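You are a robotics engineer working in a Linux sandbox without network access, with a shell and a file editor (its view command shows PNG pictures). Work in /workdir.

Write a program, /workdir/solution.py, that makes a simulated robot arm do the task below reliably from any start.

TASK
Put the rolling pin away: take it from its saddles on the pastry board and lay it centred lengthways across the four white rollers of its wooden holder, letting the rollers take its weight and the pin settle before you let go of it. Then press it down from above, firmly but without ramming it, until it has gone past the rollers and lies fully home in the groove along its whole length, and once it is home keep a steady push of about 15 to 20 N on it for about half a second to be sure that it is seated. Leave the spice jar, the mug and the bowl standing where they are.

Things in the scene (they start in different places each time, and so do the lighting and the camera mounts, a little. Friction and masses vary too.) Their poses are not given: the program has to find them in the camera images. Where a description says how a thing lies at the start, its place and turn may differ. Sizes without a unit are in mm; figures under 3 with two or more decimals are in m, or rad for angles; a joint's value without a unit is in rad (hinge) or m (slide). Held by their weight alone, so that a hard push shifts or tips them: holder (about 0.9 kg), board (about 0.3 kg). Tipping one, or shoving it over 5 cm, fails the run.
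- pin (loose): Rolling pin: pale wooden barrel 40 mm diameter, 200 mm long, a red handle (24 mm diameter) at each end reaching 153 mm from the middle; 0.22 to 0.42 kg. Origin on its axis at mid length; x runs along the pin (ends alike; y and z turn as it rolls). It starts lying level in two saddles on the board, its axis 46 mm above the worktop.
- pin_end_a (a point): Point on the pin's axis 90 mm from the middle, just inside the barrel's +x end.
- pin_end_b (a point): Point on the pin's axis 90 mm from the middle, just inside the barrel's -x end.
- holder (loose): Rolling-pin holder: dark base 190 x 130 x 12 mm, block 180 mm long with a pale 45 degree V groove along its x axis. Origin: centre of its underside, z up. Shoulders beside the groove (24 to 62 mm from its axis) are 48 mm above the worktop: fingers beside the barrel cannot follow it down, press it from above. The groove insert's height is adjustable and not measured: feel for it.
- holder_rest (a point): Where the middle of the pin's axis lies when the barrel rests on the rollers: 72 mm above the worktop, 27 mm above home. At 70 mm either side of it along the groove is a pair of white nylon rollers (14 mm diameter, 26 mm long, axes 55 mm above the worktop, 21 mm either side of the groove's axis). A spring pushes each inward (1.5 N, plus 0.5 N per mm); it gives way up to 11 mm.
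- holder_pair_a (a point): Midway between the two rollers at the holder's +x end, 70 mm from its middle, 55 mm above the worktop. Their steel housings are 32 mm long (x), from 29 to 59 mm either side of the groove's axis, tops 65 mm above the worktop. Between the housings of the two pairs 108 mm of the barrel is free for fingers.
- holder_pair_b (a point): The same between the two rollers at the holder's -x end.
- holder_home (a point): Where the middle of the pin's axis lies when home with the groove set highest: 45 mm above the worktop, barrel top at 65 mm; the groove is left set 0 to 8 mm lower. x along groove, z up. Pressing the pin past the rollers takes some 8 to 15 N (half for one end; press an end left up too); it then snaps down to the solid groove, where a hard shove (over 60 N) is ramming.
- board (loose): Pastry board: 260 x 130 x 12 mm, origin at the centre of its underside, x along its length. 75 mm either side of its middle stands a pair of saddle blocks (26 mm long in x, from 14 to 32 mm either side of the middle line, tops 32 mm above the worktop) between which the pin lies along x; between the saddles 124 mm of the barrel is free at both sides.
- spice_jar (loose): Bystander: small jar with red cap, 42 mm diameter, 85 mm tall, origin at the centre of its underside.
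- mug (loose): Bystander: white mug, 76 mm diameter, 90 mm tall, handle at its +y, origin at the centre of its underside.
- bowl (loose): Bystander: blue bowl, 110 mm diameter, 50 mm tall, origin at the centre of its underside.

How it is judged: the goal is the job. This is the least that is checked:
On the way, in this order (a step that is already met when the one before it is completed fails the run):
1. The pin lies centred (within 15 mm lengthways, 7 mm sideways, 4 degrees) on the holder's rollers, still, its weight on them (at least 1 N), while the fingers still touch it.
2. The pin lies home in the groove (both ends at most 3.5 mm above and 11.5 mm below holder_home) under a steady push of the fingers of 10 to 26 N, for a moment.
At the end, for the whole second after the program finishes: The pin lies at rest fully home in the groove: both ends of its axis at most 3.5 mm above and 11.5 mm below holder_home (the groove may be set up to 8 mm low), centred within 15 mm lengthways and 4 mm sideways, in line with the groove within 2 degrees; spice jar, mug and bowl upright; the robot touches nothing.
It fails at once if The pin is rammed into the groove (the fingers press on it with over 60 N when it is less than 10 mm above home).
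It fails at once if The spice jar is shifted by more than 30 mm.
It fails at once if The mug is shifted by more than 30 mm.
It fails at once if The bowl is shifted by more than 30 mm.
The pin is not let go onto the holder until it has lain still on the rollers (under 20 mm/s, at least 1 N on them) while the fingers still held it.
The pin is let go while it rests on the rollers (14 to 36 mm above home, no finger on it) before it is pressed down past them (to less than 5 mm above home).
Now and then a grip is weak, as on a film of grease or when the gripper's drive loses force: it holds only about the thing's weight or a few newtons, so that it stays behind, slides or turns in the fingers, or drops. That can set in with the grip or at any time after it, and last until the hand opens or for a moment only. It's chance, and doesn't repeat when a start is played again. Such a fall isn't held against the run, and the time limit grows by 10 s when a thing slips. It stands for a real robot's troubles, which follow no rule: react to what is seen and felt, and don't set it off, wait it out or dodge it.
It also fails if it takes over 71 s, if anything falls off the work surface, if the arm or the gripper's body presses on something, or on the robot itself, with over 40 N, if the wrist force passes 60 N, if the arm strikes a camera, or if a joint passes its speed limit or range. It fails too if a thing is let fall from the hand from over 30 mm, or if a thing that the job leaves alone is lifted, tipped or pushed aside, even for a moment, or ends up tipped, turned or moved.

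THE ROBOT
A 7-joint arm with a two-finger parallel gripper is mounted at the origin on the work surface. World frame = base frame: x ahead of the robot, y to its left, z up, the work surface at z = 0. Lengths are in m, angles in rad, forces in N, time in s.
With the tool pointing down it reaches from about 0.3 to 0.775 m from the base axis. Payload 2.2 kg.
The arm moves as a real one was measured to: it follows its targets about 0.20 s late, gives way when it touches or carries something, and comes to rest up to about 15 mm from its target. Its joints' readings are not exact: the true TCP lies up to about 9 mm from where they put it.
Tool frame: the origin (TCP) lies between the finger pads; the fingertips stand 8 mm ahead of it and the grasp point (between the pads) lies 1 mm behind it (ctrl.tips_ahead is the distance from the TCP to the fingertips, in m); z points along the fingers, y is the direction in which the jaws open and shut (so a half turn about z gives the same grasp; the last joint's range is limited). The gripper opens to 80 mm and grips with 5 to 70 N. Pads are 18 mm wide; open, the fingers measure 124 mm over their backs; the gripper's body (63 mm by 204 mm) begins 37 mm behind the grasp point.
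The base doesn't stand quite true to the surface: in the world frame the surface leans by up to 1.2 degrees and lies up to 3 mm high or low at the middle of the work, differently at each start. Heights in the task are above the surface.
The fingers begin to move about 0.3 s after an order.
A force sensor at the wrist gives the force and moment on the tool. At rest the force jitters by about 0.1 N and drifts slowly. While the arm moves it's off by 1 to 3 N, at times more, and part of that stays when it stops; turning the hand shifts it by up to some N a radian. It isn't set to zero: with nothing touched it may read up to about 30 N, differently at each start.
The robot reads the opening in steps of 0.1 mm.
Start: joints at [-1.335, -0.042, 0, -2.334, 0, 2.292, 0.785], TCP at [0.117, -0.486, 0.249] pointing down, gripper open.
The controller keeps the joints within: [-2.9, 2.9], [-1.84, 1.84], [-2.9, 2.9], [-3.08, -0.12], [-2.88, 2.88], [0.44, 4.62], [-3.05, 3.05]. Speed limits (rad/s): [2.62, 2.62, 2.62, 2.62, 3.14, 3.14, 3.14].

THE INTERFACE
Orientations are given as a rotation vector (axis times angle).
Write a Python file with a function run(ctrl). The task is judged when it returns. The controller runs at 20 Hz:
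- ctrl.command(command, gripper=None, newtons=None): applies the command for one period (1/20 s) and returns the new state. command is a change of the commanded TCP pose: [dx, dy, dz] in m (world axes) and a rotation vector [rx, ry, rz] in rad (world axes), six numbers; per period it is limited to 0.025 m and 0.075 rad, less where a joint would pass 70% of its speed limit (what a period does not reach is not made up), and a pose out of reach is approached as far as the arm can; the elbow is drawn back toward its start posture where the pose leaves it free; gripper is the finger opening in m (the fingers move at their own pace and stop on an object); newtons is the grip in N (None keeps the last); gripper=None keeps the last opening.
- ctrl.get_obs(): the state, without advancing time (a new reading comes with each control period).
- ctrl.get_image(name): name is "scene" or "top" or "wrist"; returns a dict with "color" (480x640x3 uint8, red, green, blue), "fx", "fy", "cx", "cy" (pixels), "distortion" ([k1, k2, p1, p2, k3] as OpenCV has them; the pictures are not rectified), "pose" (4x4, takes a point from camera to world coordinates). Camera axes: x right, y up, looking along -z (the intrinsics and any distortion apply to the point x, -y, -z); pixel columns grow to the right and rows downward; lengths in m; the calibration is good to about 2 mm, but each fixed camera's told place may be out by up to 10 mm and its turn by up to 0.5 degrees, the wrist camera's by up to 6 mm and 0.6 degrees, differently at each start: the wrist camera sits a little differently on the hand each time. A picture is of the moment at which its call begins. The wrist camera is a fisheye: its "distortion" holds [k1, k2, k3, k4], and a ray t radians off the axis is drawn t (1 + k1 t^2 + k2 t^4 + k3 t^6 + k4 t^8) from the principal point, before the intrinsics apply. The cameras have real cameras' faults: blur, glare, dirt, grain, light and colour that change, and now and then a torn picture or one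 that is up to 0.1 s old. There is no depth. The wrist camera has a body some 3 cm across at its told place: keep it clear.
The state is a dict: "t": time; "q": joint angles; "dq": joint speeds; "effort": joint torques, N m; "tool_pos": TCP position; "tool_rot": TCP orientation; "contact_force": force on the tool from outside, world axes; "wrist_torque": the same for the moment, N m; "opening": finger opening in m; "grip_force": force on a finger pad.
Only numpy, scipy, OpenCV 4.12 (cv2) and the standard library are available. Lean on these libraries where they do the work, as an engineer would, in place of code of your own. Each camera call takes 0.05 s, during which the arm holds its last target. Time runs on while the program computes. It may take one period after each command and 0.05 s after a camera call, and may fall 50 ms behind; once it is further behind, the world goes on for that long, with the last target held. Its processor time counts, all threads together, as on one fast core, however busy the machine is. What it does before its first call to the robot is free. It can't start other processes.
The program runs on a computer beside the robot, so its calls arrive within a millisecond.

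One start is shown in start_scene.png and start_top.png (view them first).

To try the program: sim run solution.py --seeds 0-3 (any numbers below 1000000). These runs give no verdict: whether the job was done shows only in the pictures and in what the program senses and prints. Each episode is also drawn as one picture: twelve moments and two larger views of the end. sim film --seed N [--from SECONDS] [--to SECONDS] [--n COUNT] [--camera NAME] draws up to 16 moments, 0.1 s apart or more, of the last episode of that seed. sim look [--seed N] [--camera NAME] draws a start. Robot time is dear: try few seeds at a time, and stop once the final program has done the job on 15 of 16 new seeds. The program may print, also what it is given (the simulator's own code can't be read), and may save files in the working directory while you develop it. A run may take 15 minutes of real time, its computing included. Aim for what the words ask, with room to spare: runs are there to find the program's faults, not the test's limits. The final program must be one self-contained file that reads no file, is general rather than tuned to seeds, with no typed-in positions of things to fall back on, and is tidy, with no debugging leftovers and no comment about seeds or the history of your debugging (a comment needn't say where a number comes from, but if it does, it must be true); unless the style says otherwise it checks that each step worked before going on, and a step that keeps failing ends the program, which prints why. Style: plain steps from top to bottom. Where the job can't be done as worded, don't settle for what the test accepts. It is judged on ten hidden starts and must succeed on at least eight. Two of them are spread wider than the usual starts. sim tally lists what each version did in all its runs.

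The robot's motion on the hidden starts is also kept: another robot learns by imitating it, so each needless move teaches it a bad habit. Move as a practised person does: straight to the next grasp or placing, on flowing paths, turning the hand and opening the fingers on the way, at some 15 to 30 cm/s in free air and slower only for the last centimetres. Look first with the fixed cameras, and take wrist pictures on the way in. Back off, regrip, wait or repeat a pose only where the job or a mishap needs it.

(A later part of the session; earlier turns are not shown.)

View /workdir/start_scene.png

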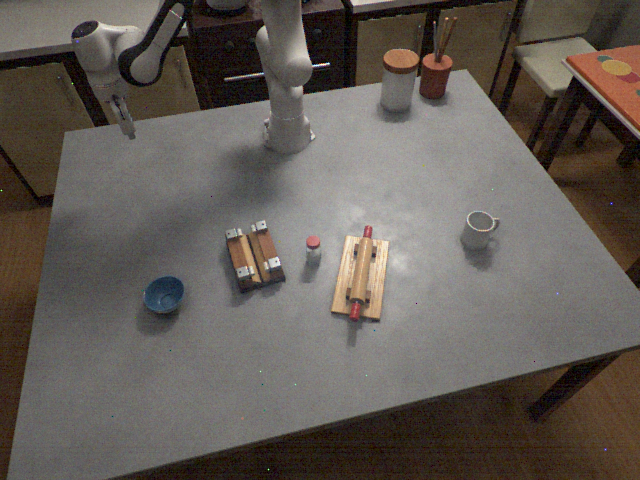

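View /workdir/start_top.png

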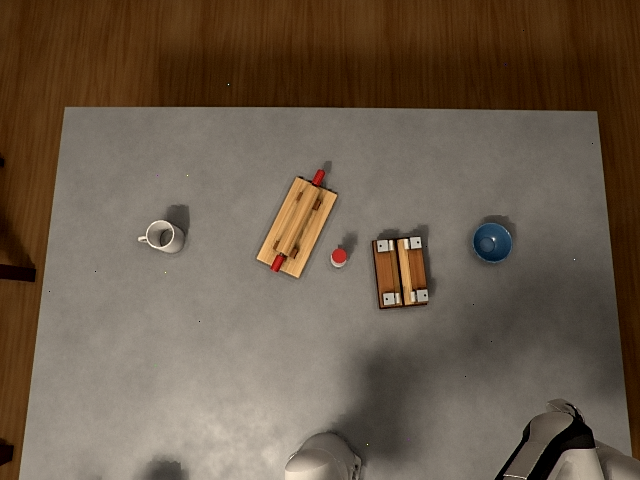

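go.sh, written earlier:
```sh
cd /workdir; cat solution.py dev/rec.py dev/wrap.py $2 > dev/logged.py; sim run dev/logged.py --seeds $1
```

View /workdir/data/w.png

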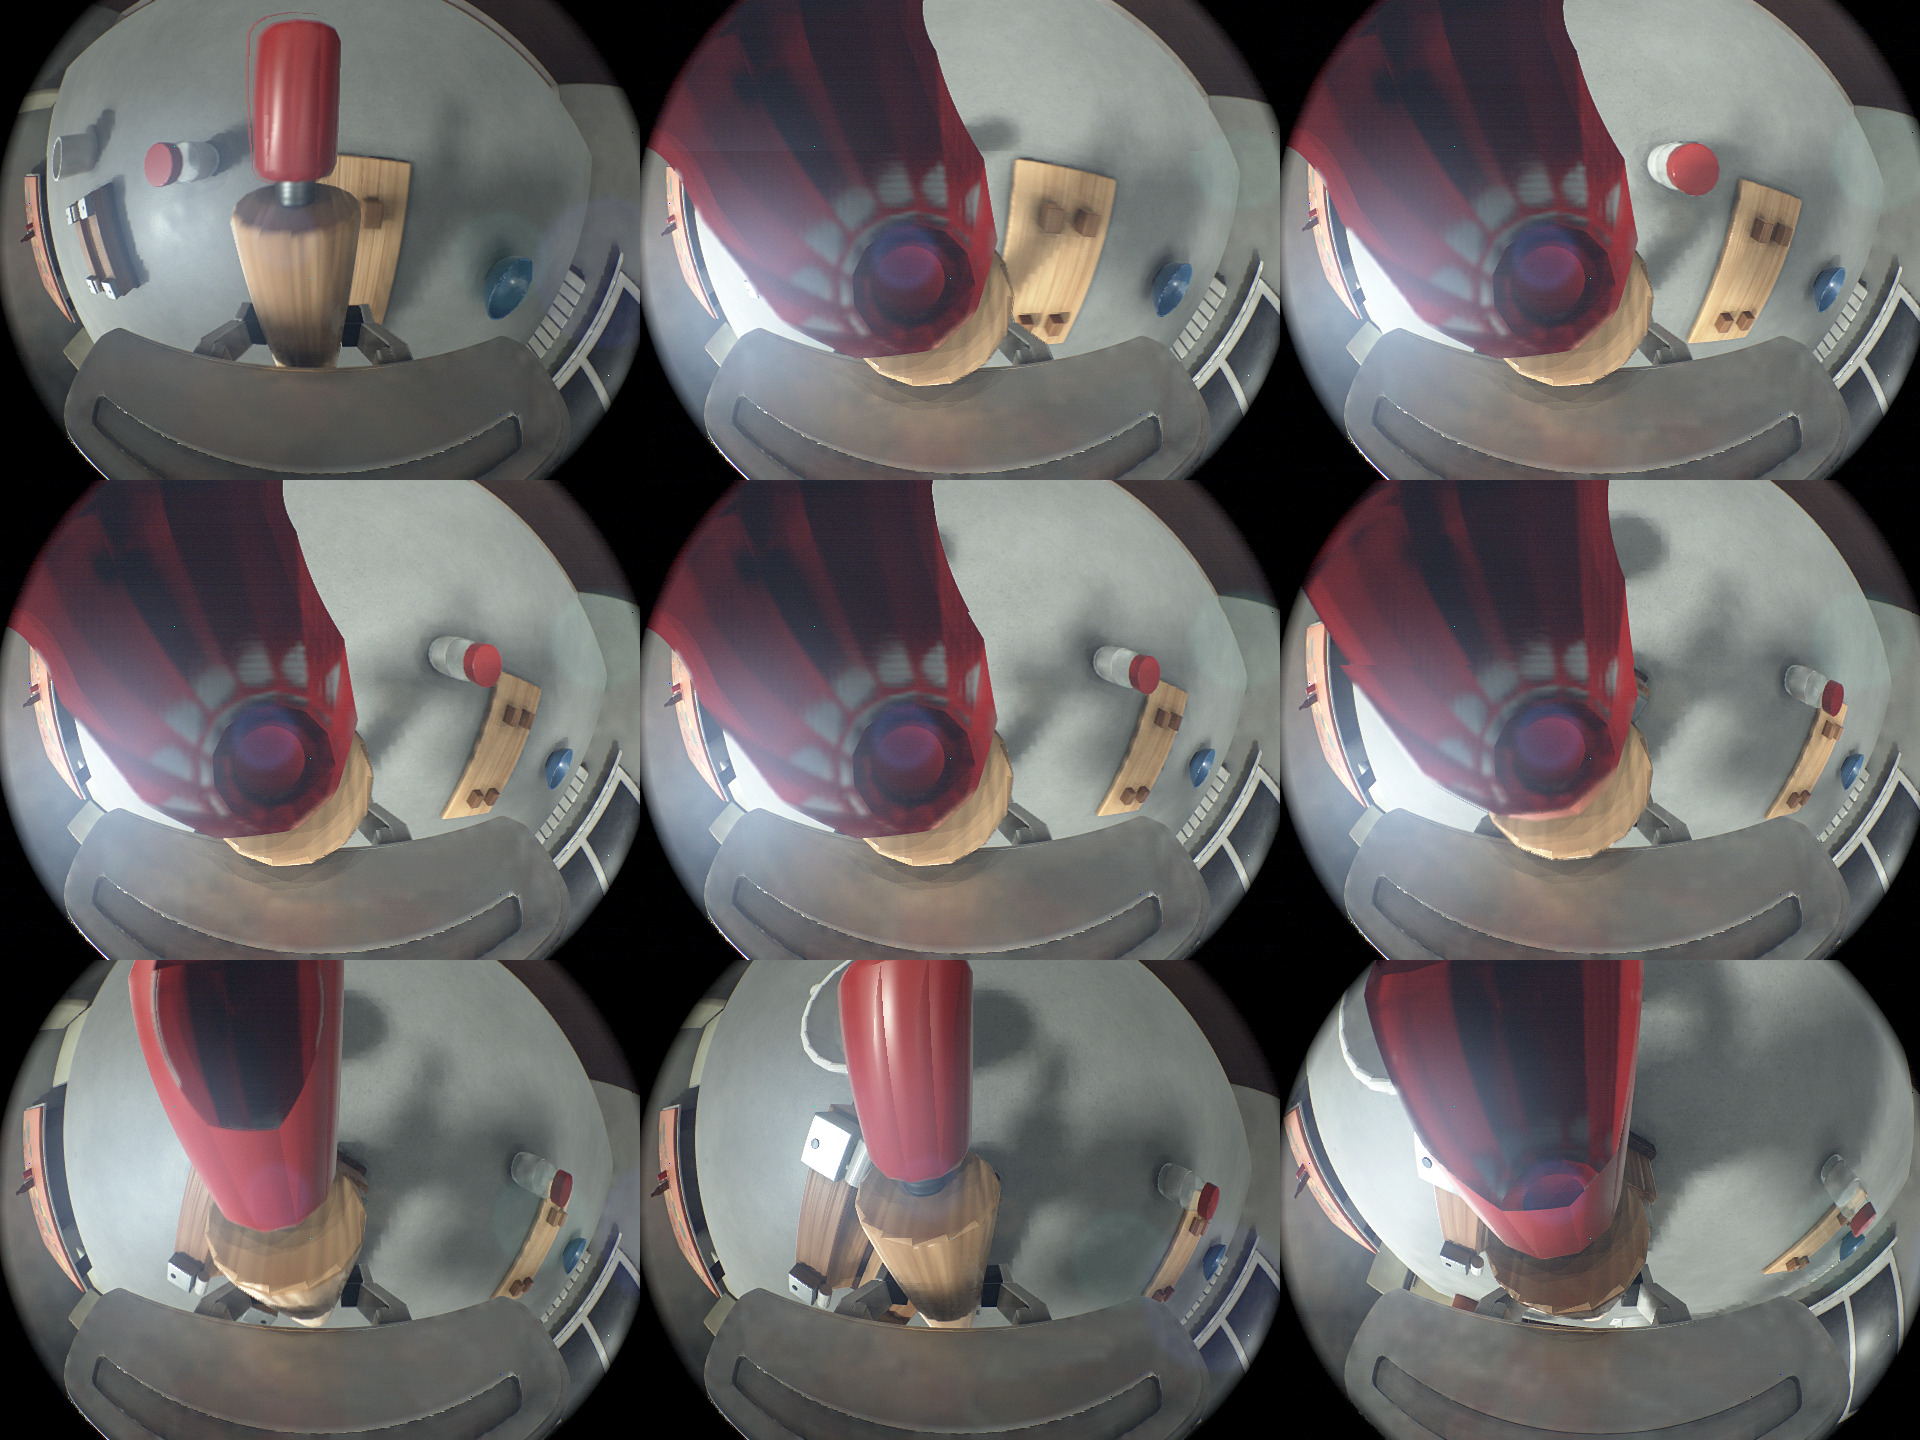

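```bash
cd /workdir; PYTHONPATH=dev python3 - <<'E'
from ed import edit
edit(
"        self.in_saddles = True\n","        self.in_saddles = True\n        self.margin = 5 * MM        # kept between the hand and the holder, board and worktop\n",
("    def sight_board(","    def sight_pin"),'''    def rest(self):
        return raised(self.holder, REST_HEIGHT)

    def saddles(self):
        return raised(self.board, SADDLE_HEIGHT)

    def follow_board(self, offset):
        """How far the fixed camera was out on the board is taken to hold for the other things too."""
        self.holder, self.pin = pose(offset) @ self.holder, pose(offset) @ self.pin
        self.bystanders = [(centre + offset[:2], radius, top) for centre, radius, top in self.bystanders]

    def sight_board(self, picture, pin):
        """Update the board's pose, which gives a better height than the pin's own outline."""
        board, share = fit_outline(picture, self.board, BOARD, [picture.hand, (pin, PIN)],
                                   (20, 20, 15, 0.5, 0.5, 3), (14, 6, 3) if self.board_sightings else (24, 10, 4))
        if share > 0.5:
            self.board_sightings.append(level(board[:3, 3], heading_of(board)))
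            self.board = median_pose(self.board_sightings[-5:])

''',
("    def rest(self):\n        return raised(self.holder, REST_HEIGHT)\n\n    def clearance","def calibrate_wrist"),'''    def clearance(self, points):
        """Least room, beyond the margins, between the points and anything they could come down on."""
        def over(frame, half_x, half_y, top, margin=self.margin, radius=0):
            local = apply(np.linalg.inv(frame), points)
            out = abs(local[:, :2]) - (half_x, half_y)
            beside = np.linalg.norm(np.maximum(out, 0), axis=1) + np.minimum(out.max(1), 0) - radius
            return np.maximum(beside - margin, local[:, 2] - top - 0.7 * margin).min()

        rooms = [over(self.board, 1, 1, 0), over(self.board, 0.13, 0.065, 12 * MM),
                 over(self.holder, 0.095, 0.065, 48 * MM)]
        for end in SIDES:
            rooms += [over(self.board @ pose((0.075 * end, 0, 0)), 0.013, 0.032, 32 * MM),
                      over(self.holder @ pose((0.07 * end, 0, 0)), 0.016, 0.059, 65 * MM)]
        return min(rooms + [over(pose((*centre, self.board[2, 3])), 0, 0, top, 15 * MM, radius)
                            for centre, radius, top in self.bystanders])


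''',
("def choose_grasp","def holding"),'''def choose_grasp(scene, opening):
    """Tool pose in the pin's frame: upright at its middle, or leant about its axis and shifted
    along it just enough to keep the hand clear of the neighbours."""
    gap = opening / 2 / MM
    body = [(x, y, -38) for x in (-32, 0, 32) for y in np.linspace(-102, 102, 21)]
    fingers = [(x, (gap + out) * side, z) for x in (-10, 10) for side in SIDES
               for out, z in ((0, 8), (11, 8), (15, -10), (22, -22))]
    camera = [(x, y, -65) for x in (60, 95) for y in (-5, 25)]
    underside = MM * np.array(body + fingers + camera)

    leans = (0, 6, -6, 12, -12, 18, -18, 25, -25)
    shifts = (0, 15, -15, 28, -28, 40, -40, 55, -55, 70, -70, 85, -85)
    best, least_cost = None, np.inf
    for lean, shift in itertools.product(leans, shifts):
        cost = abs(lean) + 1.2 * abs(shift) + 20 * (abs(shift) * MM > FINGER_ROOM)
        if cost < least_cost:
            grasp = pose((shift * MM, 0, 0), (np.radians(lean), 0, 0)) @ HAND_DOWN
            shortfall = max(0, -scene.clearance(apply(scene.pin @ grasp, underside))) / MM
            if shortfall < 7 and cost + 25 * shortfall < least_cost:
                best, least_cost = grasp, cost + 25 * shortfall
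    if best is None:
        raise Failed("there is no room for the hand around the pin")
    return best


''',
"    grasp = choose_grasp(scene)\n","    arm.grip_order = PICK_OPENING if scene.in_saddles else NARROW_OPENING\n    grasp = choose_grasp(scene, arm.grip_order)\n",
"    arm.grip_order = PICK_OPENING\n    sightings = []","    sightings = []",
"                scene.sight_board(picture)\n",'''                before = scene.board
                scene.sight_board(picture, scene.pin)
                scene.follow_board((scene.board - before)[:3, 3])
''',
"blocked = to_go < 45 * MM and arm.force[2] - arm.empty_force > 10","blocked = to_go < 70 * MM and arm.force[2] - arm.empty_force > 9",
'''            arm.brake()
            return False''','''            arm.grip_order = PICK_OPENING
            arm.back_off(25 * MM)
            scene.margin += 4 * MM * blocked
            return False''',
"    def look_due(self):",'''    def back_off(self, rise):
        """Take back any downward push and rise."""
        Move(self, [], raised(self.reference, self.height - self.reference[2, 3] + rise), trimmed=(0, 0, 0)).complete()
        self.wait(LAG, trimmed=(0, 0, 0))

    def look_due(self):''',
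("    eased = arm.reference.copy()","    scene.in_saddles = False\n    for _"),"    arm.back_off(80 * MM)\n",
"arm.wait(0.6, lambda: arm.opening < 58 * MM)","arm.wait(0.6, lambda: arm.opening < 52 * MM)",
"RELEASE_OPENING = 56 * MM","NARROW_OPENING = 56 * MM\nFINGER_ROOM = 43 * MM           # gripped further from its middle, the fingers would meet the housings",
"    arm.grip_order = RELEASE_OPENING","    arm.grip_order = NARROW_OPENING",
("def carry(","    start, forces"),'''def carry(arm, scene, grip, place, sight):
    """Bring the pin to just above place(), which sight(picture, pin) keeps up to date. Returns the
    force reading with the pin hanging in the hand, or None if the pin is lost."""
    scene.holder, scene.board = (outward(frame, heading_of(arm.tool)) for frame in (scene.holder, scene.board))
    scene.holder_sightings, scene.board_sightings = [], []

    def goal():
        return grip.tool_for(raised(place(), LAY_GAP))

    near = np.linalg.norm((goal() - arm.tool)[:2, 3]) < 20 * MM
    height = place()[2, 3] + 40 * MM if near else scene.holder[2, 3] + CARRY_HEIGHT
    move = Move(arm, arch(arm.reference, goal(), height, 55 * MM), goal(), end_speed=0.02, gentle=True)
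''',
"                scene.sight_holder(picture, picture.tool @ grip.held)","                sight(picture, picture.tool @ grip.held)",
'''    if not scene.holder_sightings:
        print("The wrist camera did not make out the holder on the way in.")
''',"",
("def lay_down(","    picture = arm.look()\n    grip.watch(picture, scene)\n    scene.pin"),'''def set_down(arm, hanging):
    """Lower the pin until what is below it has taken its weight and it has settled."""
    weight = np.clip(arm.empty_force - hanging[2], 2.2, 4.1)
    settled = feel_down(arm, hanging, weight + 0.5, (weight - 0.6, weight + 3), 0.27, 0.025, LAY_GAP + 14 * MM)
    if not settled:
        print("The pin did not come to rest where it should.")
    return settled and holding(arm)


def centred_on_rollers(arm, scene, grip):
''',
"            pin = spot_fallen_pin(arm, scene)\n","            pin = spot_fallen_pin(arm.look(), scene)\n",
"def spot_fallen_pin(arm, scene):\n    picture = arm.look()\n","def spot_fallen_pin(picture, scene):\n    \"\"\"The pin's pose, or None. It may have knocked the holder or the board, so they are sighted too.\"\"\"\n",
"    arm.read()\n    return best\n",'''    if best is not None:
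        scene.sight_holder(picture, best)
        scene.sight_board(picture, best)
    return best
''',
"    scene.in_saddles = False\n    radial","    scene.in_saddles = False\n    scene.holder_sightings, scene.board_sightings = [], []\n    radial",
("def place_on_rollers","def let_go"),'''def lay_on_rollers(arm, scene, grip):
    """Tells whether the pin lies settled and centred on the rollers, still in the fingers."""
    for _ in range(3):
        hanging = carry(arm, scene, grip, scene.rest, scene.sight_holder)
        if hanging is not None and set_down(arm, hanging) and centred_on_rollers(arm, scene, grip):
            return True
        if hanging is None or not holding(arm):
            print("The pin slipped out of the fingers.")
            return False
    raise Failed("the pin will not settle centred on the rollers")


def return_to_saddles(arm, scene, grip):
    """A pin that could only be gripped near an end goes back to where its middle is free."""
    hanging = carry(arm, scene, grip, scene.saddles, scene.sight_board)
    if hanging is not None and set_down(arm, hanging):
        scene.pin, scene.in_saddles = arm.tool @ grip.held, True
        let_go(arm, PICK_OPENING)
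        arm.back_off(45 * MM)


def place_on_rollers(arm, scene):
    """Pick the pin up and lay it down, starting over after a slip."""
    for _ in range(6):
        grip = grip_pin(arm, scene) if reach_pin(arm, scene) else None
        if grip is not None and abs(grip.held[0, 3]) > FINGER_ROOM + 5 * MM:
            return_to_saddles(arm, scene, grip)
        elif grip is not None and lay_on_rollers(arm, scene, grip):
            return
        find_again(arm, scene)
        if is_in_groove(scene):
            print("The pin fell past the rollers before it could be laid on them; seating it from there.")
            return
    raise Failed("the pin could not be brought to the holder")


''',
"def let_go(arm):\n    arm.grip_order = NARROW_OPENING","def let_go(arm, opening):\n    arm.grip_order = opening",
"        let_go(arm)\n","        let_go(arm, NARROW_OPENING)\n",
"    if np.linalg.norm((scene.pin - arm.tool)[:2, 3]) < 60 * MM:","    if np.linalg.norm((scene.pin - arm.tool)[:2, 3]) < 0.1:",
"    in_line = np.linalg.norm((goal - arm.tool)[:2, 3]) < 12 * MM\n    move = Move(arm, [] if in_line else arch(arm.reference, goal, 0.2, 0.09), goal, gentle=True)",
'''    distance = np.linalg.norm((goal - arm.tool)[:2, 3])
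    in_line = distance < 12 * MM
    height = max(arm.reference[2, 3], goal[2, 3] + 45 * MM) if distance < 0.1 else 0.2
    move = Move(arm, [] if in_line else arch(arm.reference, goal, height, 0.09), goal, gentle=True)''',
"        unseen = to_go < 55 * MM and not sightings and not in_line","        unseen = to_go < 55 * MM and not sightings and move.length > 0.15",
"arm.opening < 30 * MM, trimmed","arm.opening < 36 * MM, trimmed",
"if stroke < 26 * MM and abs(slant) > 0.09:","if abs(slant) > (0.13 if stroke > 26 * MM else 0.08):",
)
E
sed -i "s/'lay_down'/'centred_on_rollers'/g; s/,'W',round(a\[0\].empty_force-a\[3\]\[2\],1)//; s/'carry',/'carry','set_down',/" dev/wrap.py; sed -i 's/def choose_grasp(scene)/def choose_grasp(scene,o)/; s/_cg(scene)/_cg(scene,o)/' dev/inj_base.py
cat > dev/inj.sh <<'E'
cd /workdir; (echo; echo "$2"; cat dev/inj_base.py) > dev/inj.py; echo "== $2"; sh dev/go.sh $1 dev/inj.py | grep -v -e printed -e ' run$'
E
sh dev/inj.sh 6 "MODE='drop';T0=0.9"; sh dev/inj.sh 7 "MODE='drop';T0=2.1"; sh dev/inj.sh 9 "MODE='turn';T0=.9;DUR=.15;SH=.03"; sh dev/inj.sh 10 "MODE='end';SH=.085"
```

```text
== MODE='drop';T0=0.9
seed 6: ran (21.38 s, 0.33 s of it while the program computed)
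  peaks (forces smoothed over 0.04 s; joint_speed as a share of its limit): {'wrist_N': 18.81, 'joint_speed': 0.53}
    0.16 choose_grasp [ 0.  0.  0. -0.  0.  0.]
    4.81 grip_pin [-1.8  0.  -1.5 -0.  -0.2  0. ]
    6.26 carry None
    The pin slipped out of the fingers.
    8.43 find_again (array([530., -81.,  25.]), array([ 1.  , -0.07, -0.02]))
    8.43 choose_grasp [-40.   0.   0. -25.   0.   0.]
    11.07 grip_pin [37.6  0.   3.9 -0.  -0.4 -0. ]
    13.28 carry [-6.0255 12.6334 -1.034 ]
    14.22 set_down True
    14.28 centred_on_rollers (True, [1.3, 2.2, 1.2], np.float64(0.5))
    18.98 press 0.0304
    20.08 lift_off [ 4.   0.8 36.5  0.  -0.5  0. ]
    The pin is home.
    landing mm/s [14. 21. 27. 24.] Fmax 18.2 rollers 7.8 hold [16.  16.7] side 7.1
    run_510_145
seed 6 drawn, picture: /workdir/pics/film_32_6.png
== MODE='drop';T0=2.1
seed 7: ran (18.42 s, 0.17 s of it while the program computed)
  peaks (forces smoothed over 0.04 s; joint_speed as a share of its limit): {'wrist_N': 21.63, 'joint_speed': 0.23}
    0.15 choose_grasp [ 0.  0.  0. -0.  0.  0.]
    3.90 grip_pin [-1.7  0.  -0.8 -0.  -0.3  0. ]
    6.60 carry None
    The pin slipped out of the fingers.
    7.55 find_again (array([495., 262.,  78.]), array([0.98, 0.2 , 0.02]))
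    7.55 choose_grasp [ 0.  0.  0. -0.  0.  0.]
    8.85 grip_pin [-1.1  0.  -0.1 -0.   0.  -0. ]
    10.05 carry [ 1.8574 -8.7764 -1.6282]
    10.85 set_down True
    10.90 centred_on_rollers (True, [1.2, -0.2, 5.7], np.float64(-0.0))
    15.95 press 0.0301
    17.07 lift_off [-0.7 -1.1 41.5 -0.1 -0.6  0.9]
    The pin is home.
    landing mm/s [ 9. 13. 18. 22.] Fmax 19.3 rollers 7.0 hold [16.  17.5] side 7.4
    run_275_101
seed 7 drawn, picture: /workdir/pics/film_33_7.png
== MODE='turn';T0=.9;DUR=.15;SH=.03
seed 9: ran (18.27 s, 0.97 s of it while the program computed)
  peaks (forces smoothed over 0.04 s; joint_speed as a share of its limit): {'wrist_N': 23.03, 'joint_speed': 0.44}
    0.15 choose_grasp [30.  0.  0. -0.  0.  0.]
    4.35 grip_pin [-31.4   0.   -1.3  -0.    0.3   0. ]
    7.33 carry [ -5.1243  -2.5359 -11.3628]
    7.88 set_down True
    The pin is off centre on the rollers by [ 4. -1. 18.] mm.
    7.93 centred_on_rollers (False, [4.1, -1.0, 18.0], np.float64(-0.7))
    9.72 carry [ -6.0268  -2.8305 -10.3902]
    10.32 set_down True
    10.37 centred_on_rollers (True, [-1.2, 0.7, 4.4], np.float64(0.3))
    15.82 press 0.0304
    16.93 lift_off [ 3.3  1.2 31.2 -0.  -1.6  0.3]
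    The pin is home.
    landing mm/s [27. 29. 31. 32.] Fmax 21.0 rollers 5.9 hold [16.3 18.6] side 6.1
    run_510_724
seed 9 drawn, picture: /workdir/pics/film_34_9.png
== MODE='end';SH=.085
seed 10: ran (25.52 s, 0.38 s of it while the program computed)
  peaks (forces smoothed over 0.04 s; joint_speed as a share of its limit): {'wrist_N': 22.13, 'joint_speed': 0.35}
    0.10 choose_grasp [ 0.  0.  0. -0.  0.  0.]
    4.60 grip_pin [-1.7  0.  -1.4 -0.  -0.2 -0. ]
    7.78 carry [ 3.6525 15.9966  6.8575]
    8.73 set_down True
    8.78 centred_on_rollers (True, [2.4, -0.6, 3.5], np.float64(0.2))
    13.53 press 0.0284
    14.70 lift_off [ 0.   4.2 52.7 -0.1 13.5 -0.5]
    One end of the pin is still up.
    19.55 press 0.0276
    23.05 press 0.0277
    24.17 lift_off [ 5.6  0.5 37.9  0.   0.4  0.2]
    The pin is home.
    landing mm/s [3. 4. 3. 3.] Fmax 20.2 rollers 7.8 hold [15.5 16.9] side 6.9
    run_332_992
seed 10 drawn, picture: /workdir/pics/film_35_10.png
```

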